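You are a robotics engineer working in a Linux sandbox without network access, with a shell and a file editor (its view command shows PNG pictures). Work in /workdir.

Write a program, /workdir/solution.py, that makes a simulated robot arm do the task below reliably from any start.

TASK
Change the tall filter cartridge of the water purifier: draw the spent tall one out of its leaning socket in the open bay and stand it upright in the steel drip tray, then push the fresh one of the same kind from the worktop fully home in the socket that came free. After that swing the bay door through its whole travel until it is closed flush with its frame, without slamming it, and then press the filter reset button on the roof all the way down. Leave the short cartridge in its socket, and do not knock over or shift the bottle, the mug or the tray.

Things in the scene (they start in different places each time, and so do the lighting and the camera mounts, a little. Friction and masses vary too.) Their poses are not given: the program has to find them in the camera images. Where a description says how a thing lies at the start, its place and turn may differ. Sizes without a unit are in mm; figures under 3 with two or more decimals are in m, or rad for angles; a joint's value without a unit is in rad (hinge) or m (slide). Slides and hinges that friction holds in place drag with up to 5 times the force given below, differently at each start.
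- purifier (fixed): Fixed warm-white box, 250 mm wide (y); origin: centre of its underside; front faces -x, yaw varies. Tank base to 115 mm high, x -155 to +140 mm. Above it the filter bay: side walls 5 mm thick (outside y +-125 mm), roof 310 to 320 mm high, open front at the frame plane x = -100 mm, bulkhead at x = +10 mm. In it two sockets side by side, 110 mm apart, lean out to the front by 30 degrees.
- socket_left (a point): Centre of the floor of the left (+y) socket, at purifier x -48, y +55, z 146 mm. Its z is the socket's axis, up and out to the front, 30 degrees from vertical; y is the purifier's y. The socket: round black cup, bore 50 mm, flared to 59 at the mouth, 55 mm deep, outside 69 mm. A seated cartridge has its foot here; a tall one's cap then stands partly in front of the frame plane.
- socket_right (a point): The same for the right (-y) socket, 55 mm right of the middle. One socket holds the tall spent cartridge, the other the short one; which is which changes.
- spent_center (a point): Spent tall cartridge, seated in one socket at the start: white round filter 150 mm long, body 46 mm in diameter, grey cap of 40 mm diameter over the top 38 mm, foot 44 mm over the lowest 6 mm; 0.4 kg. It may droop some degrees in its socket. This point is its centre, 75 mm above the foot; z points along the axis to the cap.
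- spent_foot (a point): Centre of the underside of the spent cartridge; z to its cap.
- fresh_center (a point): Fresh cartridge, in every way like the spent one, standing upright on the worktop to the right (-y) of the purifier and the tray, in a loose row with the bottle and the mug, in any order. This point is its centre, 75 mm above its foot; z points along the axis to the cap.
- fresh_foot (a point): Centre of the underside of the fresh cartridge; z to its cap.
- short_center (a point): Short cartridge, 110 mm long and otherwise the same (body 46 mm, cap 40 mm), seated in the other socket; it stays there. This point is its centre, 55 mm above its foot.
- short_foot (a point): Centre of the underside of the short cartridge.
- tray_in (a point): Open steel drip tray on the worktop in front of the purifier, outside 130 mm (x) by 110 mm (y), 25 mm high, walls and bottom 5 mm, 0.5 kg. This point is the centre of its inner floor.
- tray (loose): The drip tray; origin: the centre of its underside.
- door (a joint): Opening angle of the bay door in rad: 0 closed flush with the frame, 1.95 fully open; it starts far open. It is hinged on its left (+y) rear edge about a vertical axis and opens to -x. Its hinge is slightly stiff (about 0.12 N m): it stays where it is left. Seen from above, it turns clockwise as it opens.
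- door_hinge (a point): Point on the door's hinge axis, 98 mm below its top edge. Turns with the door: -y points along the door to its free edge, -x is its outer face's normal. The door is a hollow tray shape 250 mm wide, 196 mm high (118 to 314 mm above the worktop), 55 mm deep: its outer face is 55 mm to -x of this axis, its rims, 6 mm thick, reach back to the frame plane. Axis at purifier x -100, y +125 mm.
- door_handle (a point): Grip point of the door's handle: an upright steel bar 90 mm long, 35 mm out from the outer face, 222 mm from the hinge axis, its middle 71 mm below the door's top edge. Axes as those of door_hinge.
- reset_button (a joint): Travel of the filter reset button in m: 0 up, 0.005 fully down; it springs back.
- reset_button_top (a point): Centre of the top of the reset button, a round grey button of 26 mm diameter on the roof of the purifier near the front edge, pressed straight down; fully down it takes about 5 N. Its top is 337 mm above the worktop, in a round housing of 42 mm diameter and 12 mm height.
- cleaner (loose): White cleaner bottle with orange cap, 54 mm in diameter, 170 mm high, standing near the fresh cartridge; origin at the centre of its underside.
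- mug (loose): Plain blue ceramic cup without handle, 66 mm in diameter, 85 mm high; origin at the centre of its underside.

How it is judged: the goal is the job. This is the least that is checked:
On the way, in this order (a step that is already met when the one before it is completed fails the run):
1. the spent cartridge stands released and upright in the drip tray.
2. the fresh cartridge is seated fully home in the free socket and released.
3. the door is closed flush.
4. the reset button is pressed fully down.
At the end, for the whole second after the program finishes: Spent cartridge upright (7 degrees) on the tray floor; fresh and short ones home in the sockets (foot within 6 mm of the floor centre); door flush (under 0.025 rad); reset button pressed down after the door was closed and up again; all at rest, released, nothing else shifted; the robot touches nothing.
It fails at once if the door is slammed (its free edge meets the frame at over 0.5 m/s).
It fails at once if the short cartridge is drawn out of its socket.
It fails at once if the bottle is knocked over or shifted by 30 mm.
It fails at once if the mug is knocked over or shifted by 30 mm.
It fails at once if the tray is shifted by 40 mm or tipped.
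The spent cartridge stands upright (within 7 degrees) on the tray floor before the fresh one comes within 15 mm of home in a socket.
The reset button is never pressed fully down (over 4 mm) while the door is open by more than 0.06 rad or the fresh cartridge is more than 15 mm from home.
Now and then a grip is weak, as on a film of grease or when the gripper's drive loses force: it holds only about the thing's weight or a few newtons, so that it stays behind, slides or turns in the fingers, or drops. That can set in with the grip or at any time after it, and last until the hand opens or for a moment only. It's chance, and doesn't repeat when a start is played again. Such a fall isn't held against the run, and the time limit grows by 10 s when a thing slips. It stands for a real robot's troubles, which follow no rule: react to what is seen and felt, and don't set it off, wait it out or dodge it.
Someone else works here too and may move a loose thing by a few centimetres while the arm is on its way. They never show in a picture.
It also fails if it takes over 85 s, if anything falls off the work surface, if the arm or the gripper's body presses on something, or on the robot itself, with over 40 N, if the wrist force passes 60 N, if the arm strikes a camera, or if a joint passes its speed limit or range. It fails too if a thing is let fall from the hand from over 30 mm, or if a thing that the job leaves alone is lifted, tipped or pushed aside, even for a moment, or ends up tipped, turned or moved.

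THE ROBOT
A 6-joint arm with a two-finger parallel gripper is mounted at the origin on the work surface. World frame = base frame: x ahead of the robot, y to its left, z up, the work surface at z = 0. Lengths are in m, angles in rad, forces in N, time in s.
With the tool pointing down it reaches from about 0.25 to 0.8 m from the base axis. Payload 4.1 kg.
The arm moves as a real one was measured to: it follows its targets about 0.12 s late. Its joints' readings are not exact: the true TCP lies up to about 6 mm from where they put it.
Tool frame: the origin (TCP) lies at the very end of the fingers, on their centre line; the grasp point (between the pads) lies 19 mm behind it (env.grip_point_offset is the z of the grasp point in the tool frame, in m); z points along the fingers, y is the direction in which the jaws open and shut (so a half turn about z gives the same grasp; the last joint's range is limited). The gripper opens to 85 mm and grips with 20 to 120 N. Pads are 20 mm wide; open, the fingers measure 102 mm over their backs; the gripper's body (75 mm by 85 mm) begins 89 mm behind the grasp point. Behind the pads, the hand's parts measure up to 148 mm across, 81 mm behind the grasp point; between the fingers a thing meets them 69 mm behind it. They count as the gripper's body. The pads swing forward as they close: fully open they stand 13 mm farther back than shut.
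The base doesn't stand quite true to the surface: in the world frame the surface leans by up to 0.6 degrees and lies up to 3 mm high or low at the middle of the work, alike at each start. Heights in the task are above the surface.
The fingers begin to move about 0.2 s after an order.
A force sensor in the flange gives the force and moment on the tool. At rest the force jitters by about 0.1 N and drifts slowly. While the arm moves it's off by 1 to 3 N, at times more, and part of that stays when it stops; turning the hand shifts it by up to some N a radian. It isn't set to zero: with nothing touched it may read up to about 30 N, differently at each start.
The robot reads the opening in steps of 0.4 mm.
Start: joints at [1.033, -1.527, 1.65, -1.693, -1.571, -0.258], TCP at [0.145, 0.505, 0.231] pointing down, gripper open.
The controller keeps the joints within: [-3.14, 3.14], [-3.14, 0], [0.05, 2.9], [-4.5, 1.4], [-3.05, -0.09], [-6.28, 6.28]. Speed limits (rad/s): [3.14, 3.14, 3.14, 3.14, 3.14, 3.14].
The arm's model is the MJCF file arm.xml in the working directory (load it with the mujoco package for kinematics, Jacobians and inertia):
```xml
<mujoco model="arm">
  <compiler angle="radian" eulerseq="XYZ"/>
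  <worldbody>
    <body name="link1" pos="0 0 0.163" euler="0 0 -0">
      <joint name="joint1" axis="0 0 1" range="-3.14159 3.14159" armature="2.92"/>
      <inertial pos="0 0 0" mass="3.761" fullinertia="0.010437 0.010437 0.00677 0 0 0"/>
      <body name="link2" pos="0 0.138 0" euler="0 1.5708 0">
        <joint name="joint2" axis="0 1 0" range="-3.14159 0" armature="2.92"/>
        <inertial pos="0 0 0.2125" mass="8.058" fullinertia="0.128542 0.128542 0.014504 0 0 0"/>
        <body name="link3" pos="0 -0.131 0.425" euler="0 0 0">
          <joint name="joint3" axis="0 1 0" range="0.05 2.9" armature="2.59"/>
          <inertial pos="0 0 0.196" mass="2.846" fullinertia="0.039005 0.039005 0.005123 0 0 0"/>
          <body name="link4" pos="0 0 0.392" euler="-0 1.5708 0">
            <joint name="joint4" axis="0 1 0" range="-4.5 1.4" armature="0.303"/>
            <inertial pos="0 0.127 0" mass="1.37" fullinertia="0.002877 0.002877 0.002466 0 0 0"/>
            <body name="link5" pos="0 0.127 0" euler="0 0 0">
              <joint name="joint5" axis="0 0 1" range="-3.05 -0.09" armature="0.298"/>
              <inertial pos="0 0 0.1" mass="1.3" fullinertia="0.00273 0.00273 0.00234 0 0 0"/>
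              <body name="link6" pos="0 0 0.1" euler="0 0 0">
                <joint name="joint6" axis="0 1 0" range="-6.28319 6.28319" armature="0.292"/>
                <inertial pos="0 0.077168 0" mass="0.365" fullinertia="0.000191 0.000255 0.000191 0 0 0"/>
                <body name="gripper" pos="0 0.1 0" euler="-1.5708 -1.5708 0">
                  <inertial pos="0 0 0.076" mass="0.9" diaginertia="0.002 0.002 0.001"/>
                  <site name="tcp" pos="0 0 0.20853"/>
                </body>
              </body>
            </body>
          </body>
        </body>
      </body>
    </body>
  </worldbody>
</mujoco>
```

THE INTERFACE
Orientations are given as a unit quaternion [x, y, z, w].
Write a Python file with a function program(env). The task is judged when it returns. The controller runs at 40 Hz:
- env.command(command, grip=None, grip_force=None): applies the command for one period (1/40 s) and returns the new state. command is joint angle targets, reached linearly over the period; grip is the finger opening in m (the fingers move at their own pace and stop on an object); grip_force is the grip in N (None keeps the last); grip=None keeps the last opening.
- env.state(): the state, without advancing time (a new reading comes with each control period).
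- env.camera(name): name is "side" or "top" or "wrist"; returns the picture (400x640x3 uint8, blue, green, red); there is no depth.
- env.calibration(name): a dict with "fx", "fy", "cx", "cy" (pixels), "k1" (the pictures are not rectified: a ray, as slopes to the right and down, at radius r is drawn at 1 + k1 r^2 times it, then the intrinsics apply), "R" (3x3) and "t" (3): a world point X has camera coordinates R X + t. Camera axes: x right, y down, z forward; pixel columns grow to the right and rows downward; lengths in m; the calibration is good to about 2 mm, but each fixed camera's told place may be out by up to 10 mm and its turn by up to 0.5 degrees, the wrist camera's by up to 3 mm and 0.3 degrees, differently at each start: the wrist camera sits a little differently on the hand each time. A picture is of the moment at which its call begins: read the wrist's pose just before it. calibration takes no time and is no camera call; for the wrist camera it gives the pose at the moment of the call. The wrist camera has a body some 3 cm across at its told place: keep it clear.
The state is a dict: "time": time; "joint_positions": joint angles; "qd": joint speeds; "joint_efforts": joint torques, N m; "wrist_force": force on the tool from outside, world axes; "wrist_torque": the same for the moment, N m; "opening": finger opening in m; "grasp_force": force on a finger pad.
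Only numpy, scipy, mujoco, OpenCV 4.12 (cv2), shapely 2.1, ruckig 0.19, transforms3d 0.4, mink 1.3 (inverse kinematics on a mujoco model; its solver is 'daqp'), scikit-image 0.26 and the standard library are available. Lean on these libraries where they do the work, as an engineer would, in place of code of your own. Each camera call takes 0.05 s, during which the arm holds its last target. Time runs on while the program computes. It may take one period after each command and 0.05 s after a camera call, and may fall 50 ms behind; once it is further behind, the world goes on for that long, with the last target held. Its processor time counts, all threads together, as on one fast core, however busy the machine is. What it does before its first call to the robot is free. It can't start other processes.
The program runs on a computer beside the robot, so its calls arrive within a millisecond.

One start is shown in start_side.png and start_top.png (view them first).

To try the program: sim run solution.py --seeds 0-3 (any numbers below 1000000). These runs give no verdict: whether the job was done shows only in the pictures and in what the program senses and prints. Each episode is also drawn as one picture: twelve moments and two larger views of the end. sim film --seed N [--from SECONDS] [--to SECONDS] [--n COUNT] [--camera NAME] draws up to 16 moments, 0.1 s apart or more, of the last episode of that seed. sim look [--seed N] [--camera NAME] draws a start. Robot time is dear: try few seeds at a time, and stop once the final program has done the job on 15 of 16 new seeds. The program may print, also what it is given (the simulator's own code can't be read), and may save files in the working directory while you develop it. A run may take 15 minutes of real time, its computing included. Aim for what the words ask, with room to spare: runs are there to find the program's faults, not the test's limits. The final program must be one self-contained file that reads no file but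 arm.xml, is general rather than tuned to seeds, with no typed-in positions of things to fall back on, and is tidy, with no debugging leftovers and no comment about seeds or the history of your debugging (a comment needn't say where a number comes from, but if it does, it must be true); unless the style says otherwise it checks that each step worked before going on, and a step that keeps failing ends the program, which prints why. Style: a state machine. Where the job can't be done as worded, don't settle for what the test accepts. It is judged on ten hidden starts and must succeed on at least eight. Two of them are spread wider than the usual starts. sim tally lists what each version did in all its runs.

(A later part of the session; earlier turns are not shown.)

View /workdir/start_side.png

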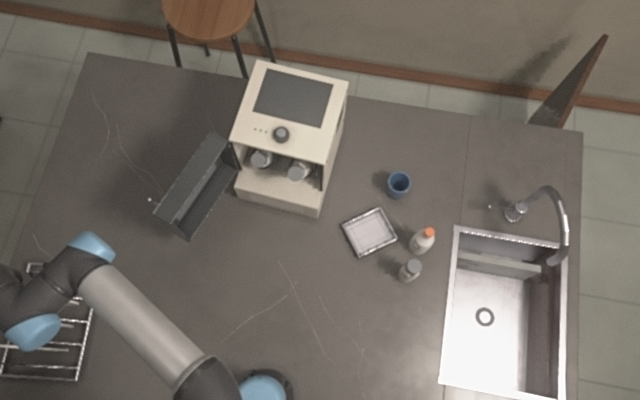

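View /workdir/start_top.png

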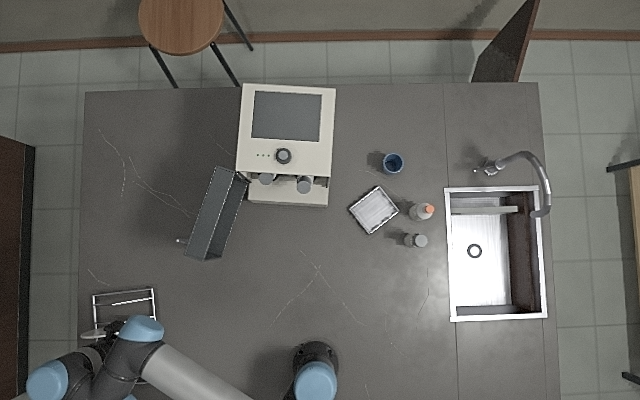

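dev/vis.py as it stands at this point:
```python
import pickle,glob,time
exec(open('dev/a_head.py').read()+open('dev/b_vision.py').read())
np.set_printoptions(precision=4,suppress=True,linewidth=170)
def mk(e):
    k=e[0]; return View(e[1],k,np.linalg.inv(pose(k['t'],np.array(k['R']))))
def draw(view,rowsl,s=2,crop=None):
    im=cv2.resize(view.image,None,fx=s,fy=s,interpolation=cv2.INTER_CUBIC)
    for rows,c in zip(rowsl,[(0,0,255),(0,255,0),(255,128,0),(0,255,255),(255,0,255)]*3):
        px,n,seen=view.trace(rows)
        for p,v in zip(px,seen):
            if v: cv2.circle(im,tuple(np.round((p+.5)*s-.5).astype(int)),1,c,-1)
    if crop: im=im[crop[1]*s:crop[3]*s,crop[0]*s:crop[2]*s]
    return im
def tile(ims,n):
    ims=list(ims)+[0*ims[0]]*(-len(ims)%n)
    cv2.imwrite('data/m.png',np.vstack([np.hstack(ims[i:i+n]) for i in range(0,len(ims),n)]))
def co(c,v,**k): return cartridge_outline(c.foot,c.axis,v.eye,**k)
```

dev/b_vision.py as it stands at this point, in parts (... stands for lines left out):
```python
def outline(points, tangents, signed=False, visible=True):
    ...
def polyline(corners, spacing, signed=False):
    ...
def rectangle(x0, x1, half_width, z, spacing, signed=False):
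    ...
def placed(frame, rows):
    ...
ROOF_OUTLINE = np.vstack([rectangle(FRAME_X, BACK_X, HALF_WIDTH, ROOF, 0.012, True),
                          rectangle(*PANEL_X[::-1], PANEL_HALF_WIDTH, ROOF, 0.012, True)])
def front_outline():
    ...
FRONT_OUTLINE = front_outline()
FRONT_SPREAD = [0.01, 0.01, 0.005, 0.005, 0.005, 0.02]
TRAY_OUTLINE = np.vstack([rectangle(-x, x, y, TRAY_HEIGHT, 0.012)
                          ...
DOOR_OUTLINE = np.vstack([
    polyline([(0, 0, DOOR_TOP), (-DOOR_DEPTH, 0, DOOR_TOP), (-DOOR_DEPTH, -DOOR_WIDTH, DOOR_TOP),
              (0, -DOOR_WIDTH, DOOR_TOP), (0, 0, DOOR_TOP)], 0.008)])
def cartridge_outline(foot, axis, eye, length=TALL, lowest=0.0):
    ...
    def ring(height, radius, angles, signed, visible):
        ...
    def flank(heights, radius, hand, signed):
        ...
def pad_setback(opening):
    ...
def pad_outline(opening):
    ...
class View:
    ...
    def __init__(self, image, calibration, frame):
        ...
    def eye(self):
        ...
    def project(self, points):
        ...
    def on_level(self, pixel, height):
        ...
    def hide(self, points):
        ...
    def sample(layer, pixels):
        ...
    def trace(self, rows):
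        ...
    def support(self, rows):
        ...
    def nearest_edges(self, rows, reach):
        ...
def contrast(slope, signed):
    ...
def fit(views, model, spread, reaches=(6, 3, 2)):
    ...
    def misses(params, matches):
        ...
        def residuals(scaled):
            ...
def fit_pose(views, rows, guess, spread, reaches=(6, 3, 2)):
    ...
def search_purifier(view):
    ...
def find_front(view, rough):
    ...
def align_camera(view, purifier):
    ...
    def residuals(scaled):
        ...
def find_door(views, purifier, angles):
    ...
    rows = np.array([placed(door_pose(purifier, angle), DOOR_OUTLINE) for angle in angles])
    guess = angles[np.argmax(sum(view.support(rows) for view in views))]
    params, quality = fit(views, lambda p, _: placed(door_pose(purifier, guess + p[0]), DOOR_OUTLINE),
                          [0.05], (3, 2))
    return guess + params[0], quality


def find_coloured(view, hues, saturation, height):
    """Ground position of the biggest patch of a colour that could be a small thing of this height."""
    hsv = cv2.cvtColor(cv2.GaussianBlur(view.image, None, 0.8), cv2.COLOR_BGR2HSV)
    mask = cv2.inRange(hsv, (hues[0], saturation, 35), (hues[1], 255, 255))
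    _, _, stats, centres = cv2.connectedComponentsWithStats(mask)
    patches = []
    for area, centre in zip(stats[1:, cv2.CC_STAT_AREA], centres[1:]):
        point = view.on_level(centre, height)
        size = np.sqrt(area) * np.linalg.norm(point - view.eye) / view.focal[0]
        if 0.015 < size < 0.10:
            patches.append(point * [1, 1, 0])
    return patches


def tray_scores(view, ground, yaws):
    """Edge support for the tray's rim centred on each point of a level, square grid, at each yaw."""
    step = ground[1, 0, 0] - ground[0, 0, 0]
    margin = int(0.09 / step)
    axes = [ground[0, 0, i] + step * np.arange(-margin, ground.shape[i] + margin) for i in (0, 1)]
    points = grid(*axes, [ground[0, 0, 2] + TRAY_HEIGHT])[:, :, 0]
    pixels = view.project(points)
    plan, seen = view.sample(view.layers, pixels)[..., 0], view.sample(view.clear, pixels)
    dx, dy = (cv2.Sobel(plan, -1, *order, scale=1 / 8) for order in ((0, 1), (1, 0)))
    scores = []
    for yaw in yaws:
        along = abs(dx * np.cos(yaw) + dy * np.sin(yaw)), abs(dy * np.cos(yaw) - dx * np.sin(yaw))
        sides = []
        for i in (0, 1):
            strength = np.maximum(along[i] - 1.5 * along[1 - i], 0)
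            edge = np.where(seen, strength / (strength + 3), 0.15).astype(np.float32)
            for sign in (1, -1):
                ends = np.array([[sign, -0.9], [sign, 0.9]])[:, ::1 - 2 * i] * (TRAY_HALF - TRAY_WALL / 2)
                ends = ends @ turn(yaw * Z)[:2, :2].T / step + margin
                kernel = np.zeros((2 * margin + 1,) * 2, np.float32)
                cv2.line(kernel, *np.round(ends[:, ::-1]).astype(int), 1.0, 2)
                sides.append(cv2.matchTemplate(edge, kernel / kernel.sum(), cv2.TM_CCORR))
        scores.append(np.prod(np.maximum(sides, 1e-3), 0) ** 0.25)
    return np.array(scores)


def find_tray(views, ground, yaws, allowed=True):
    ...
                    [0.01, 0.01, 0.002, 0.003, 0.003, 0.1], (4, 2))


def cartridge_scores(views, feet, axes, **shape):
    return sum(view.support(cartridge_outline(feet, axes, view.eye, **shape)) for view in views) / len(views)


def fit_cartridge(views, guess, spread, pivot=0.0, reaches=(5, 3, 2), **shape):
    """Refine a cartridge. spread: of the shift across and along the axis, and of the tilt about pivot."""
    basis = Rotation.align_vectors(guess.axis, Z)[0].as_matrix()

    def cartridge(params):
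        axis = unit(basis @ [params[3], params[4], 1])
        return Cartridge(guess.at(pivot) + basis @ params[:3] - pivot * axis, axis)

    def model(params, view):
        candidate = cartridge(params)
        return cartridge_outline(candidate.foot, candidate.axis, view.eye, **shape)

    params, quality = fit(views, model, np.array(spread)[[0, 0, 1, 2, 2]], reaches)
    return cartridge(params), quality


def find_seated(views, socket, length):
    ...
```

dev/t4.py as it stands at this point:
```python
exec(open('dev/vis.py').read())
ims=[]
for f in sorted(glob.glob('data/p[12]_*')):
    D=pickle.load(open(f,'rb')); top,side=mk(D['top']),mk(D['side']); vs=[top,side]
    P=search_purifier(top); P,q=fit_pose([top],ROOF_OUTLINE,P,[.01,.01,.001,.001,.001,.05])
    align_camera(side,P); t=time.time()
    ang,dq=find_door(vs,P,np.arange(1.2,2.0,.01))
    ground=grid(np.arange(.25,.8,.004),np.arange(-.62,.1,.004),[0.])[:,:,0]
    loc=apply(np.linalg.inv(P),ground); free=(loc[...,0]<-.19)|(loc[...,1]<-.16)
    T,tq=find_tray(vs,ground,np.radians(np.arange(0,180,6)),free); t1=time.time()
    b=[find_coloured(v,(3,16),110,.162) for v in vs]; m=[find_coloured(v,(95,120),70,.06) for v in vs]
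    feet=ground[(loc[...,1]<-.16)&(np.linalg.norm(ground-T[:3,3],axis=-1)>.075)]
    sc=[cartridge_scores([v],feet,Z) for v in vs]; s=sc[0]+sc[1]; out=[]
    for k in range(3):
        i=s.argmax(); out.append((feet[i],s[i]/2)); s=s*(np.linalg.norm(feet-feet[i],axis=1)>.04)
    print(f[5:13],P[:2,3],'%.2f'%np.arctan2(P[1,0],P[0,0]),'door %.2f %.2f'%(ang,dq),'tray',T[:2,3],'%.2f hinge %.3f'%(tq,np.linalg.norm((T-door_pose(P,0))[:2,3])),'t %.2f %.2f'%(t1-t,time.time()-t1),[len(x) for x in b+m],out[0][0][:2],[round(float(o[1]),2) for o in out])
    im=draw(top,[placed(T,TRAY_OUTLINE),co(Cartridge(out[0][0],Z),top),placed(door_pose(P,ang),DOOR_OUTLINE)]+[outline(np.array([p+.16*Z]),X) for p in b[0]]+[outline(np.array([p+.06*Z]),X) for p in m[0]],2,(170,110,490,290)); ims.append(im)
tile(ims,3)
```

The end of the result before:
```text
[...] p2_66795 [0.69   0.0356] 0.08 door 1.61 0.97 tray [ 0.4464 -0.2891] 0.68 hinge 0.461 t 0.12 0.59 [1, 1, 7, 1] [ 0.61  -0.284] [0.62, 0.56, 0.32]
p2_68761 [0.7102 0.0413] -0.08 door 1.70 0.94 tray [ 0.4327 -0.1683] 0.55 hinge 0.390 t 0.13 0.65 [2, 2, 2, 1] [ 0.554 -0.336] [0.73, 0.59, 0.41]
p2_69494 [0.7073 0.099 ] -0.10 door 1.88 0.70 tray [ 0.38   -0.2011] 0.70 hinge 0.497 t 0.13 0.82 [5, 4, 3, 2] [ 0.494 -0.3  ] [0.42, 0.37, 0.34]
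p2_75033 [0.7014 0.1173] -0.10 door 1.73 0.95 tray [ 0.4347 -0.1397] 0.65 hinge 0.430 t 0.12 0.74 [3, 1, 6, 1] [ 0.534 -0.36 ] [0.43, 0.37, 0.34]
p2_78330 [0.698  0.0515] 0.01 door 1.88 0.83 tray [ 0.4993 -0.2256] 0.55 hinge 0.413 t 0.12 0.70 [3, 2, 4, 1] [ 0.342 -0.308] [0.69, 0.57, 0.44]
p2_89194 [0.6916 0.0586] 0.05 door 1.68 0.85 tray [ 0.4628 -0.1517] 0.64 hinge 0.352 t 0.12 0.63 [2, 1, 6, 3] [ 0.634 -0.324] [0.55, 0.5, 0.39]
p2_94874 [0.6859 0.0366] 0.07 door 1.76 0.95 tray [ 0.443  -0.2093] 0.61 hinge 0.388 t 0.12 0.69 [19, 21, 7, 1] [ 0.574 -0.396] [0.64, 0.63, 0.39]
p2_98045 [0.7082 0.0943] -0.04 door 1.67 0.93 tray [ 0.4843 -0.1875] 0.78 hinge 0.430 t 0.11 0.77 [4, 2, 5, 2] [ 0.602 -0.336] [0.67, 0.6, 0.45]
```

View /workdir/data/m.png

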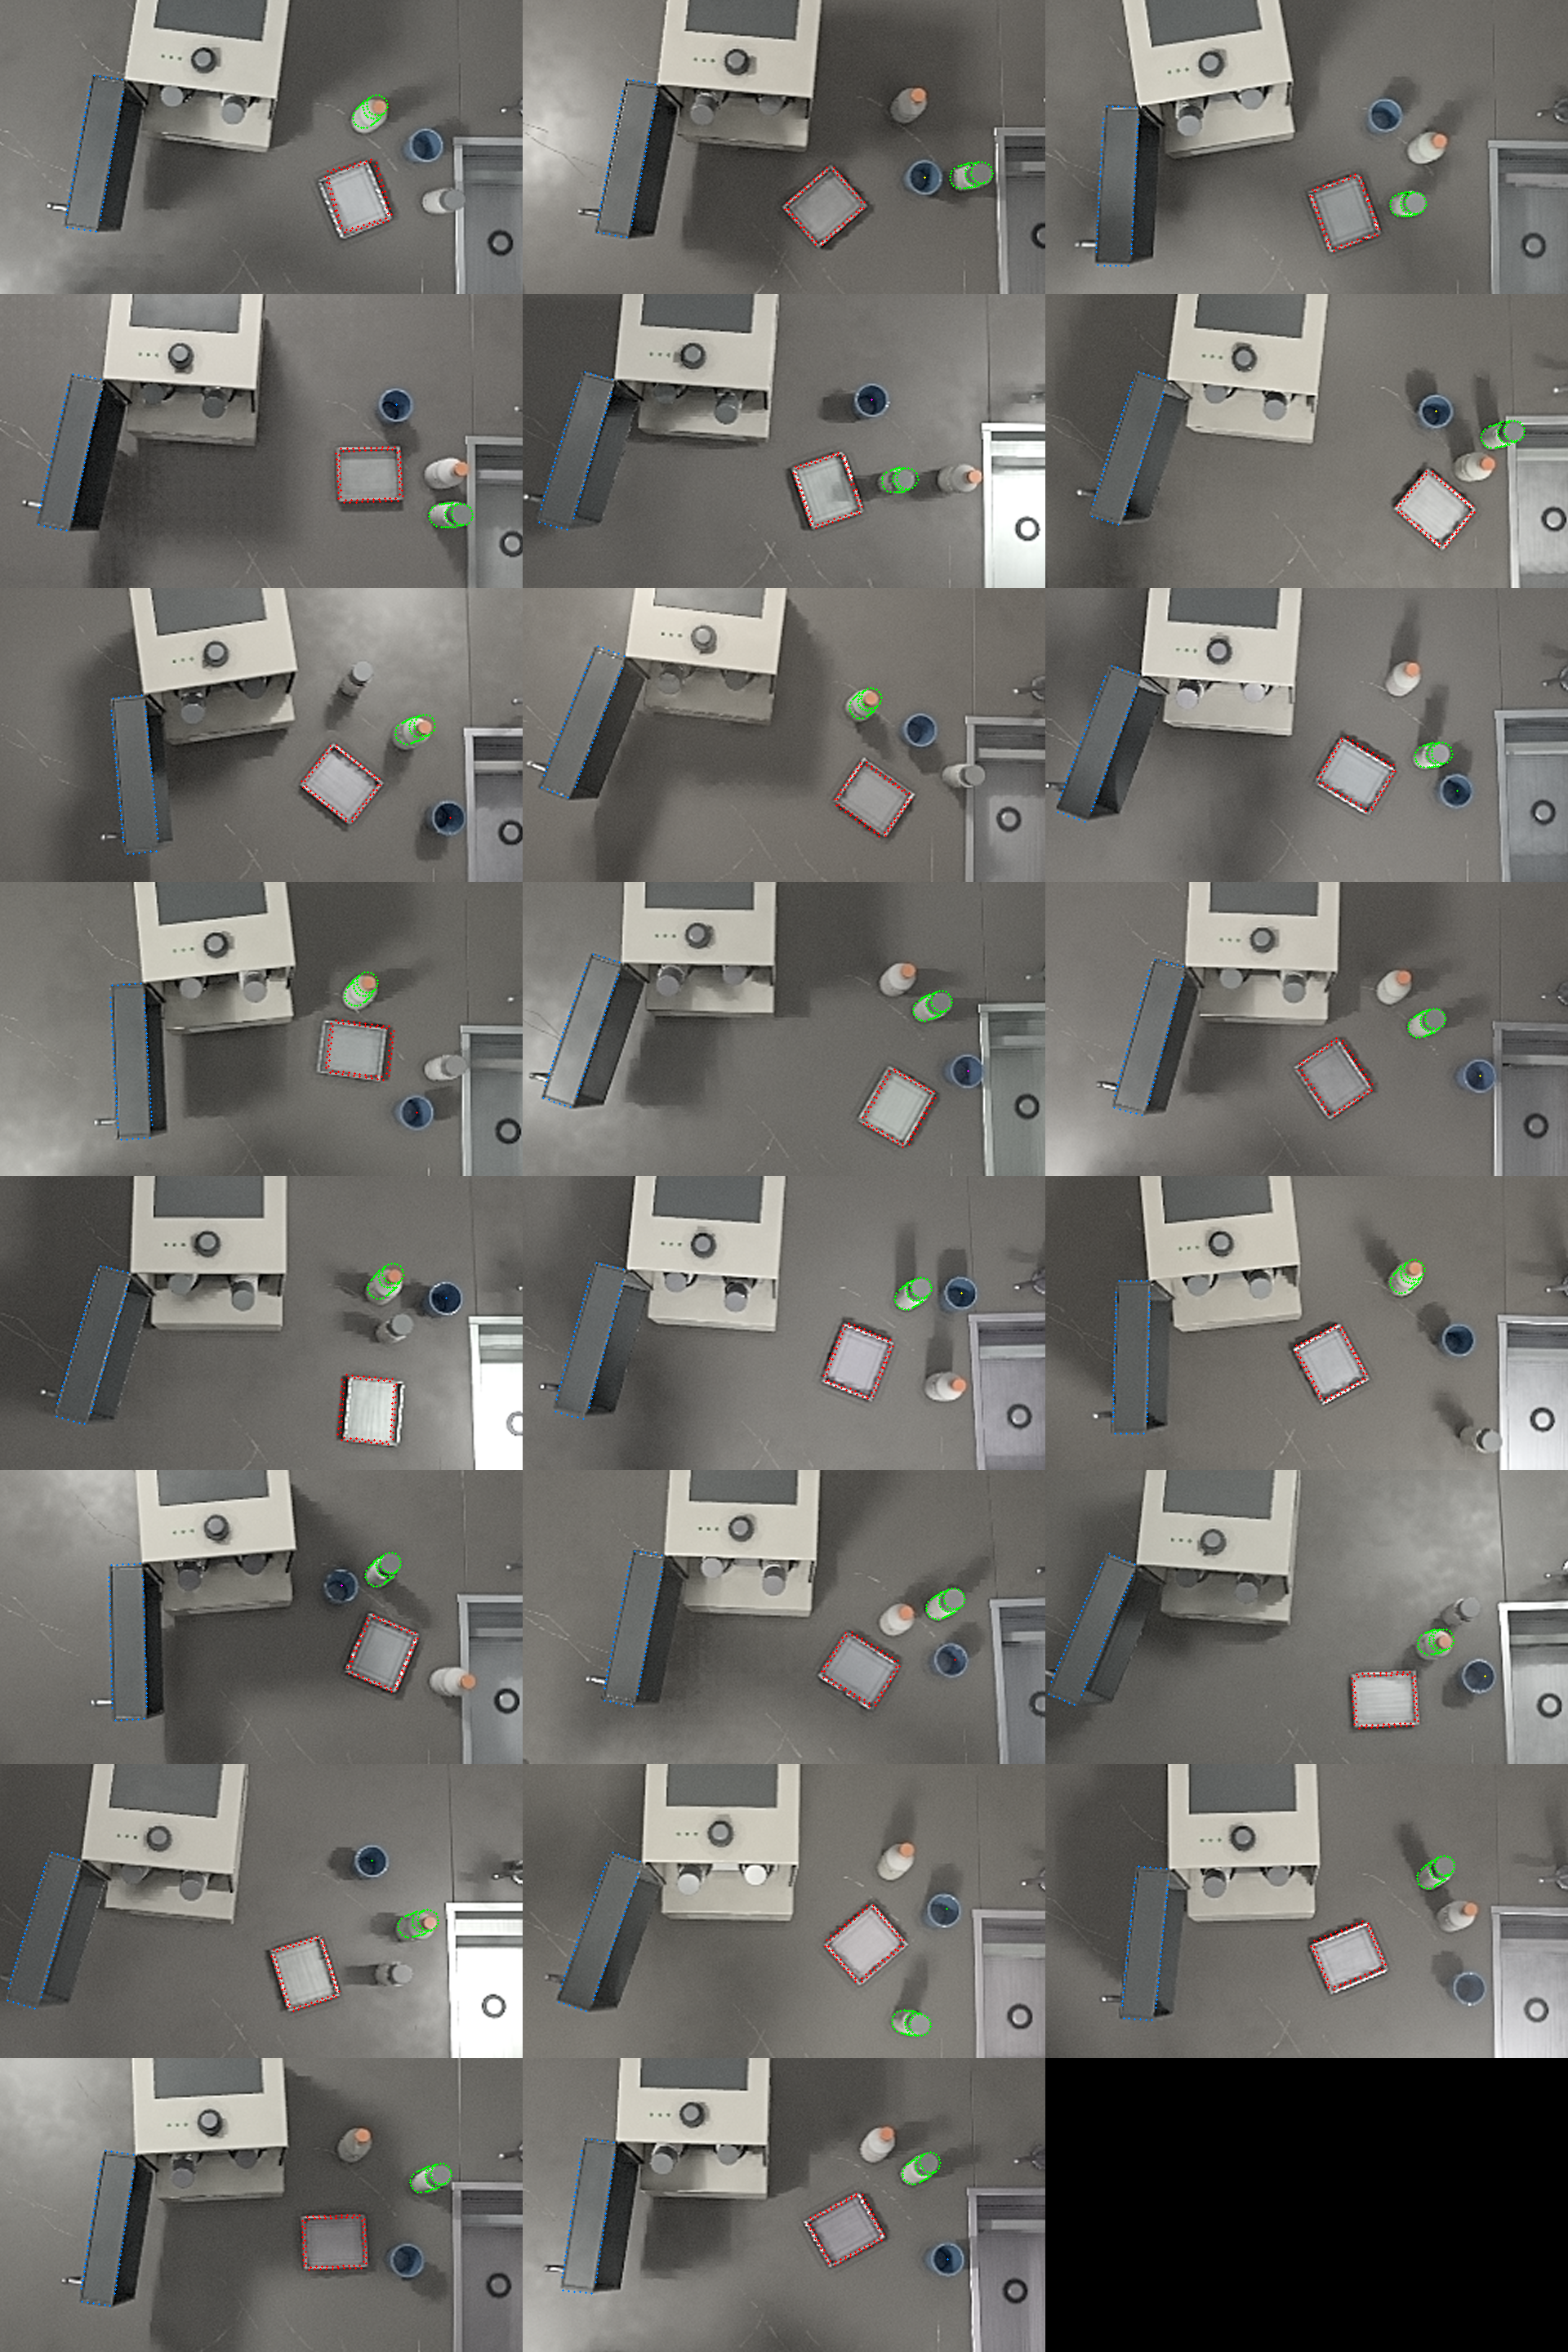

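```bash
cd /workdir; python - <<'E'
s=open('dev/b_vision.py').read()
a=s.index('def find_coloured'); b=s.index('def tray_scores')
s=s[:a]+'''def find_coloured(views, ground, allowed, mix, height, radius):
    """The ground point under the patch, at this height, that stands out most in a mix of blue, green, red."""
    sigma = radius / (ground[1, 0, 0] - ground[0, 0, 0])
    scores = []
    for view in views:
        plan = view.sample(view.image, view.project(ground + height * Z)).astype(np.float32)
        colour = plan @ np.float32(mix) / (plan.mean(-1) + 20)
        scores.append(cv2.GaussianBlur(colour, None, 0.6 * sigma) - cv2.GaussianBlur(colour, None, 2 * sigma))
    return ground[allowed][np.min(scores, 0)[allowed].argmax()]


def find_bottle(views, ground, allowed):
    return find_coloured(views, ground, allowed, (-1, -1, 2), BOTTLE_HEIGHT - 0.005, 0.012)


def find_mug(views, ground, allowed):
    return find_coloured(views, ground, allowed, (1, 0, -1), 0.7 * MUG_HEIGHT, MUG_RADIUS)


'''+s[b:]
s=s.replace('''def fit_cartridge(''','''def best_cartridges(views, feet, axes, count=1, **shape):
    """The candidates that fit best, far enough apart to be different things, with their scores."""
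    feet, axes = np.broadcast_arrays(feet, axes)
    rough = views[0].support(cartridge_outline(feet, axes, views[0].eye, **shape)[:, ::2])
    short_list = np.argsort(-rough)[:1500]
    feet, axes = feet[short_list], axes[short_list]
    scores, centres, found = cartridge_scores(views, feet, axes, **shape), feet + axes * TALL / 2, []
    for _ in range(count):
        best = scores.argmax()
        found.append((Cartridge(feet[best], axes[best]), scores[best]))
        scores = scores * (np.linalg.norm(centres - centres[best], axis=1) > 0.05)
    return found


def fit_cartridge(''')
open('dev/b_vision.py','w').write(s)
E
cat > dev/t4.py <<'E'
exec(open('dev/vis.py').read())
ims=[]
for f in sorted(glob.glob('data/p[12]_*')):
    D=pickle.load(open(f,'rb')); top,side=mk(D['top']),mk(D['side']); vs=[top,side]
    P=search_purifier(top); P,q=fit_pose([top],ROOF_OUTLINE,P,[.01,.01,.001,.001,.001,.05])
    align_camera(side,P); t=time.time()
    ground=grid(np.arange(.2,.8,.004),np.arange(-.62,.1,.004),[0.])[:,:,0]
    loc=apply(np.linalg.inv(P),ground); free=(loc[...,0]<-.19)|(loc[...,1]<-.16)
    T,tq=find_tray(vs,ground,np.radians(np.arange(0,180,6)),free); t1=time.time()
    right=(loc[...,1]<-.16)
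    b=find_bottle(vs,ground,right); m=find_mug(vs,ground,right)
    d=lambda p:np.linalg.norm(ground-p,axis=-1)
    out=best_cartridges(vs,ground[right&(d(T[:3,3])>.075)&(d(b)>.045)&(d(m)>.045)],Z,3)
    c=out[0][0].foot
    print(f[5:13],'t %.2f %.2f'%(t1-t,time.time()-t1),b[:2],m[:2],c[:2],'%.3f %.3f'%(np.linalg.norm(b-c),np.linalg.norm(m-c)),[round(float(o[1]),2) for o in out])
    im=draw(top,[outline(b+.165*Z+.02*heading(np.arange(19)/3),X),co(out[0][0],top),outline(m+.085*Z+.033*heading(np.arange(19)/3),X)],2,(320,110,480,290)); ims.append(im)
tile(ims,6)
E
python dev/t4.py; cp data/m.png data/m1.png
cat > dev/t5.py <<'E'
exec(open('dev/vis.py').read())
m=mujoco.MjModel.from_xml_path('arm.xml'); cfg=mink.Configuration(m)
ims=[];ps=[]
for f in sorted(glob.glob('data/p[12]_*')):
    D=pickle.load(open(f,'rb')); e=D.get('w0') or D['wrist']; v=mk(e)
    cfg.update(e[3]['joint_positions']); T=cfg.get_transform_frame_to_world('tcp','site').as_matrix()
    rows=pad_outline(e[3]['opening'])
    S,q=fit_pose([v],rows,T,[.003]*3+[1e-5]*3,(12,6,3,2)); p=(np.linalg.inv(T)@S)[:3,3]*1000; ps.append(p)
    print(f[5:13],p.round(1),round(q,2),(np.linalg.inv(T)@v.frame)[:3,3])
    ims.append(draw(v,[placed(S,rows)],2,(140,240,470,400)))
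print(np.mean(ps,0),np.std(ps,0))
tile(ims[:12],3)
E
python dev/t5.py
```

View /workdir/data/m1.png

View /workdir/data/m.png

```text
p1_77971 t 0.13 0.44 [ 0.608 -0.268] [ 0.552 -0.38 ] [ 0.44  -0.404] 0.216 0.115 [0.52, 0.26, 0.26]
p1_81355 t 0.12 0.31 [ 0.62  -0.264] [ 0.48  -0.292] [ 0.476 -0.38 ] 0.185 0.088 [0.63, 0.26, 0.25]
p1_97095 t 0.11 0.28 [ 0.544 -0.292] [ 0.608 -0.212] [ 0.432 -0.252] 0.119 0.180 [0.66, 0.25, 0.24]
p2_03440 t 0.12 0.30 [ 0.492 -0.396] [ 0.632 -0.296] [ 0.412 -0.4  ] 0.080 0.243 [0.62, 0.28, 0.24]
p2_11708 t 0.13 0.33 [ 0.452 -0.376] [ 0.612 -0.204] [ 0.452 -0.256] 0.120 0.168 [0.43, 0.31, 0.3]
p2_17450 t 0.13 0.39 [ 0.456 -0.364] [ 0.576 -0.288] [ 0.516 -0.42 ] 0.082 0.145 [0.58, 0.31, 0.26]
p2_20609 t 0.12 0.26 [ 0.556 -0.316] [ 0.4   -0.388] [ 0.668 -0.208] 0.156 0.323 [0.34, 0.31, 0.26]
p2_29732 t 0.12 0.30 [ 0.596 -0.212] [ 0.548 -0.332] [ 0.46  -0.416] 0.245 0.122 [0.46, 0.3, 0.29]
p2_34855 t 0.12 0.32 [ 0.636 -0.244] [ 0.412 -0.344] [ 0.48  -0.292] 0.163 0.086 [0.7, 0.31, 0.26]
p2_37499 t 0.13 0.25 [ 0.64  -0.228] [ 0.408 -0.336] [ 0.492 -0.392] 0.221 0.101 [0.56, 0.27, 0.26]
p2_38771 t 0.12 0.35 [ 0.632 -0.264] [ 0.444 -0.4  ] [ 0.572 -0.328] 0.088 0.147 [0.71, 0.27, 0.26]
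p2_46544 t 0.13 0.28 [ 0.62 -0.22] [ 0.444 -0.396] [ 0.548 -0.284] 0.096 0.153 [0.65, 0.25, 0.22]
p2_55750 t 0.13 0.27 [ 0.62  -0.276] [ 0.596 -0.392] [ 0.532 -0.292] 0.089 0.119 [0.51, 0.29, 0.28]
p2_58498 t 0.12 0.33 [ 0.42  -0.372] [ 0.612 -0.416] [ 0.604 -0.32 ] 0.191 0.096 [0.67, 0.34, 0.28]
p2_66186 t 0.13 0.33 [ 0.636 -0.248] [ 0.52  -0.356] [ 0.316 -0.4  ] 0.354 0.209 [0.48, 0.31, 0.25]
p2_66795 t 0.13 0.32 [ 0.388 -0.416] [ 0.584 -0.2  ] [ 0.608 -0.284] 0.257 0.087 [0.6, 0.29, 0.28]
p2_68761 t 0.13 0.33 [ 0.528 -0.244] [ 0.448 -0.348] [ 0.556 -0.336] 0.096 0.109 [0.72, 0.25, 0.24]
p2_69494 t 0.13 0.36 [ 0.488 -0.296] [ 0.424 -0.388] [ 0.368 -0.5  ] 0.237 0.125 [0.34, 0.32, 0.29]
p2_75033 t 0.14 0.32 [ 0.528 -0.356] [ 0.664 -0.272] [ 0.432 -0.312] 0.106 0.235 [0.34, 0.3, 0.3]
p2_78330 t 0.13 0.36 [ 0.664 -0.28 ] [ 0.568 -0.38 ] [ 0.34  -0.308] 0.325 0.239 [0.66, 0.34, 0.26]
p2_89194 t 0.13 0.33 [ 0.548 -0.372] [ 0.4 -0.4] [ 0.636 -0.324] 0.100 0.248 [0.55, 0.32, 0.25]
p2_94874 t 0.11 0.26 [ 0.64  -0.244] [ 0.412 -0.348] [ 0.572 -0.396] 0.167 0.167 [0.64, 0.26, 0.23]
p2_98045 t 0.12 0.33 [ 0.656 -0.252] [ 0.424 -0.392] [ 0.604 -0.336] 0.099 0.189 [0.66, 0.28, 0.23]
p1_77971 [-0.2  1.5 -4.9] 0.83 [ 0.0796  0.0089 -0.1904]
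p1_81355 [-0.9  0.7 -2.6] 0.88 [ 0.0796  0.0089 -0.1904]
p1_97095 [-0.5 -1.6 -3.8] 0.88 [ 0.0796  0.0089 -0.1904]
p2_03440 [ 0.9 -0.4 -4.5] 0.83 [ 0.0796  0.0089 -0.1904]
p2_11708 [ 2.3 -0.1 -5.5] 0.86 [ 0.0796  0.0089 -0.1904]
p2_17450 [-1.1  1.6 -2.5] 0.78 [ 0.0796  0.0089 -0.1904]
p2_20609 [ 0.4  1.  -4.4] 0.88 [ 0.0796  0.0089 -0.1904]
p2_29732 [ 2.   0.6 -4.3] 0.88 [ 0.0796  0.0089 -0.1904]
p2_34855 [-0.5  1.1 -5.6] 0.84 [ 0.0796  0.0089 -0.1904]
p2_37499 [ 0.2  1.3 -2.5] 0.73 [ 0.0796  0.0089 -0.1904]
p2_38771 [ 0.9  1.9 -3.6] 0.86 [ 0.0796  0.0089 -0.1904]
p2_46544 [ 3.3  0.1 -5. ] 0.78 [ 0.0796  0.0089 -0.1904]
p2_55750 [-0.5 -0.3 -3.9] 0.83 [ 0.0796  0.0089 -0.1904]
p2_58498 [ 1.7  0.9 -2.3] 0.77 [ 0.0796  0.0089 -0.1904]
p2_66186 [ 0.8 -0.7 -3.7] 0.85 [ 0.0796  0.0089 -0.1904]
p2_66795 [ 0.3  0.7 -2.9] 0.89 [ 0.0796  0.0089 -0.1904]
p2_68761 [-0.9 -1.5 -1.9] 0.88 [ 0.0796  0.0089 -0.1904]
p2_69494 [ 1.6 -2.6 -5.5] 0.88 [ 0.0796  0.0089 -0.1904]
p2_75033 [ 0.7 -1.4 -2.7] 0.87 [ 0.0796  0.0089 -0.1904]
p2_78330 [ 1.1  1.7 -6.5] 0.8 [ 0.0796  0.0089 -0.1904]
p2_89194 [ 1.5  0.5 -4.4] 0.87 [ 0.0796  0.0089 -0.1904]
p2_94874 [ 1.5  0.2 -5. ] 0.88 [ 0.0796  0.0089 -0.1904]
p2_98045 [ 3.1  1.2 -1.8] 0.86 [ 0.0796  0.0089 -0.1904]
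[ 0.7626  0.2824 -3.9092] [1.2133 1.16   1.2845]
```

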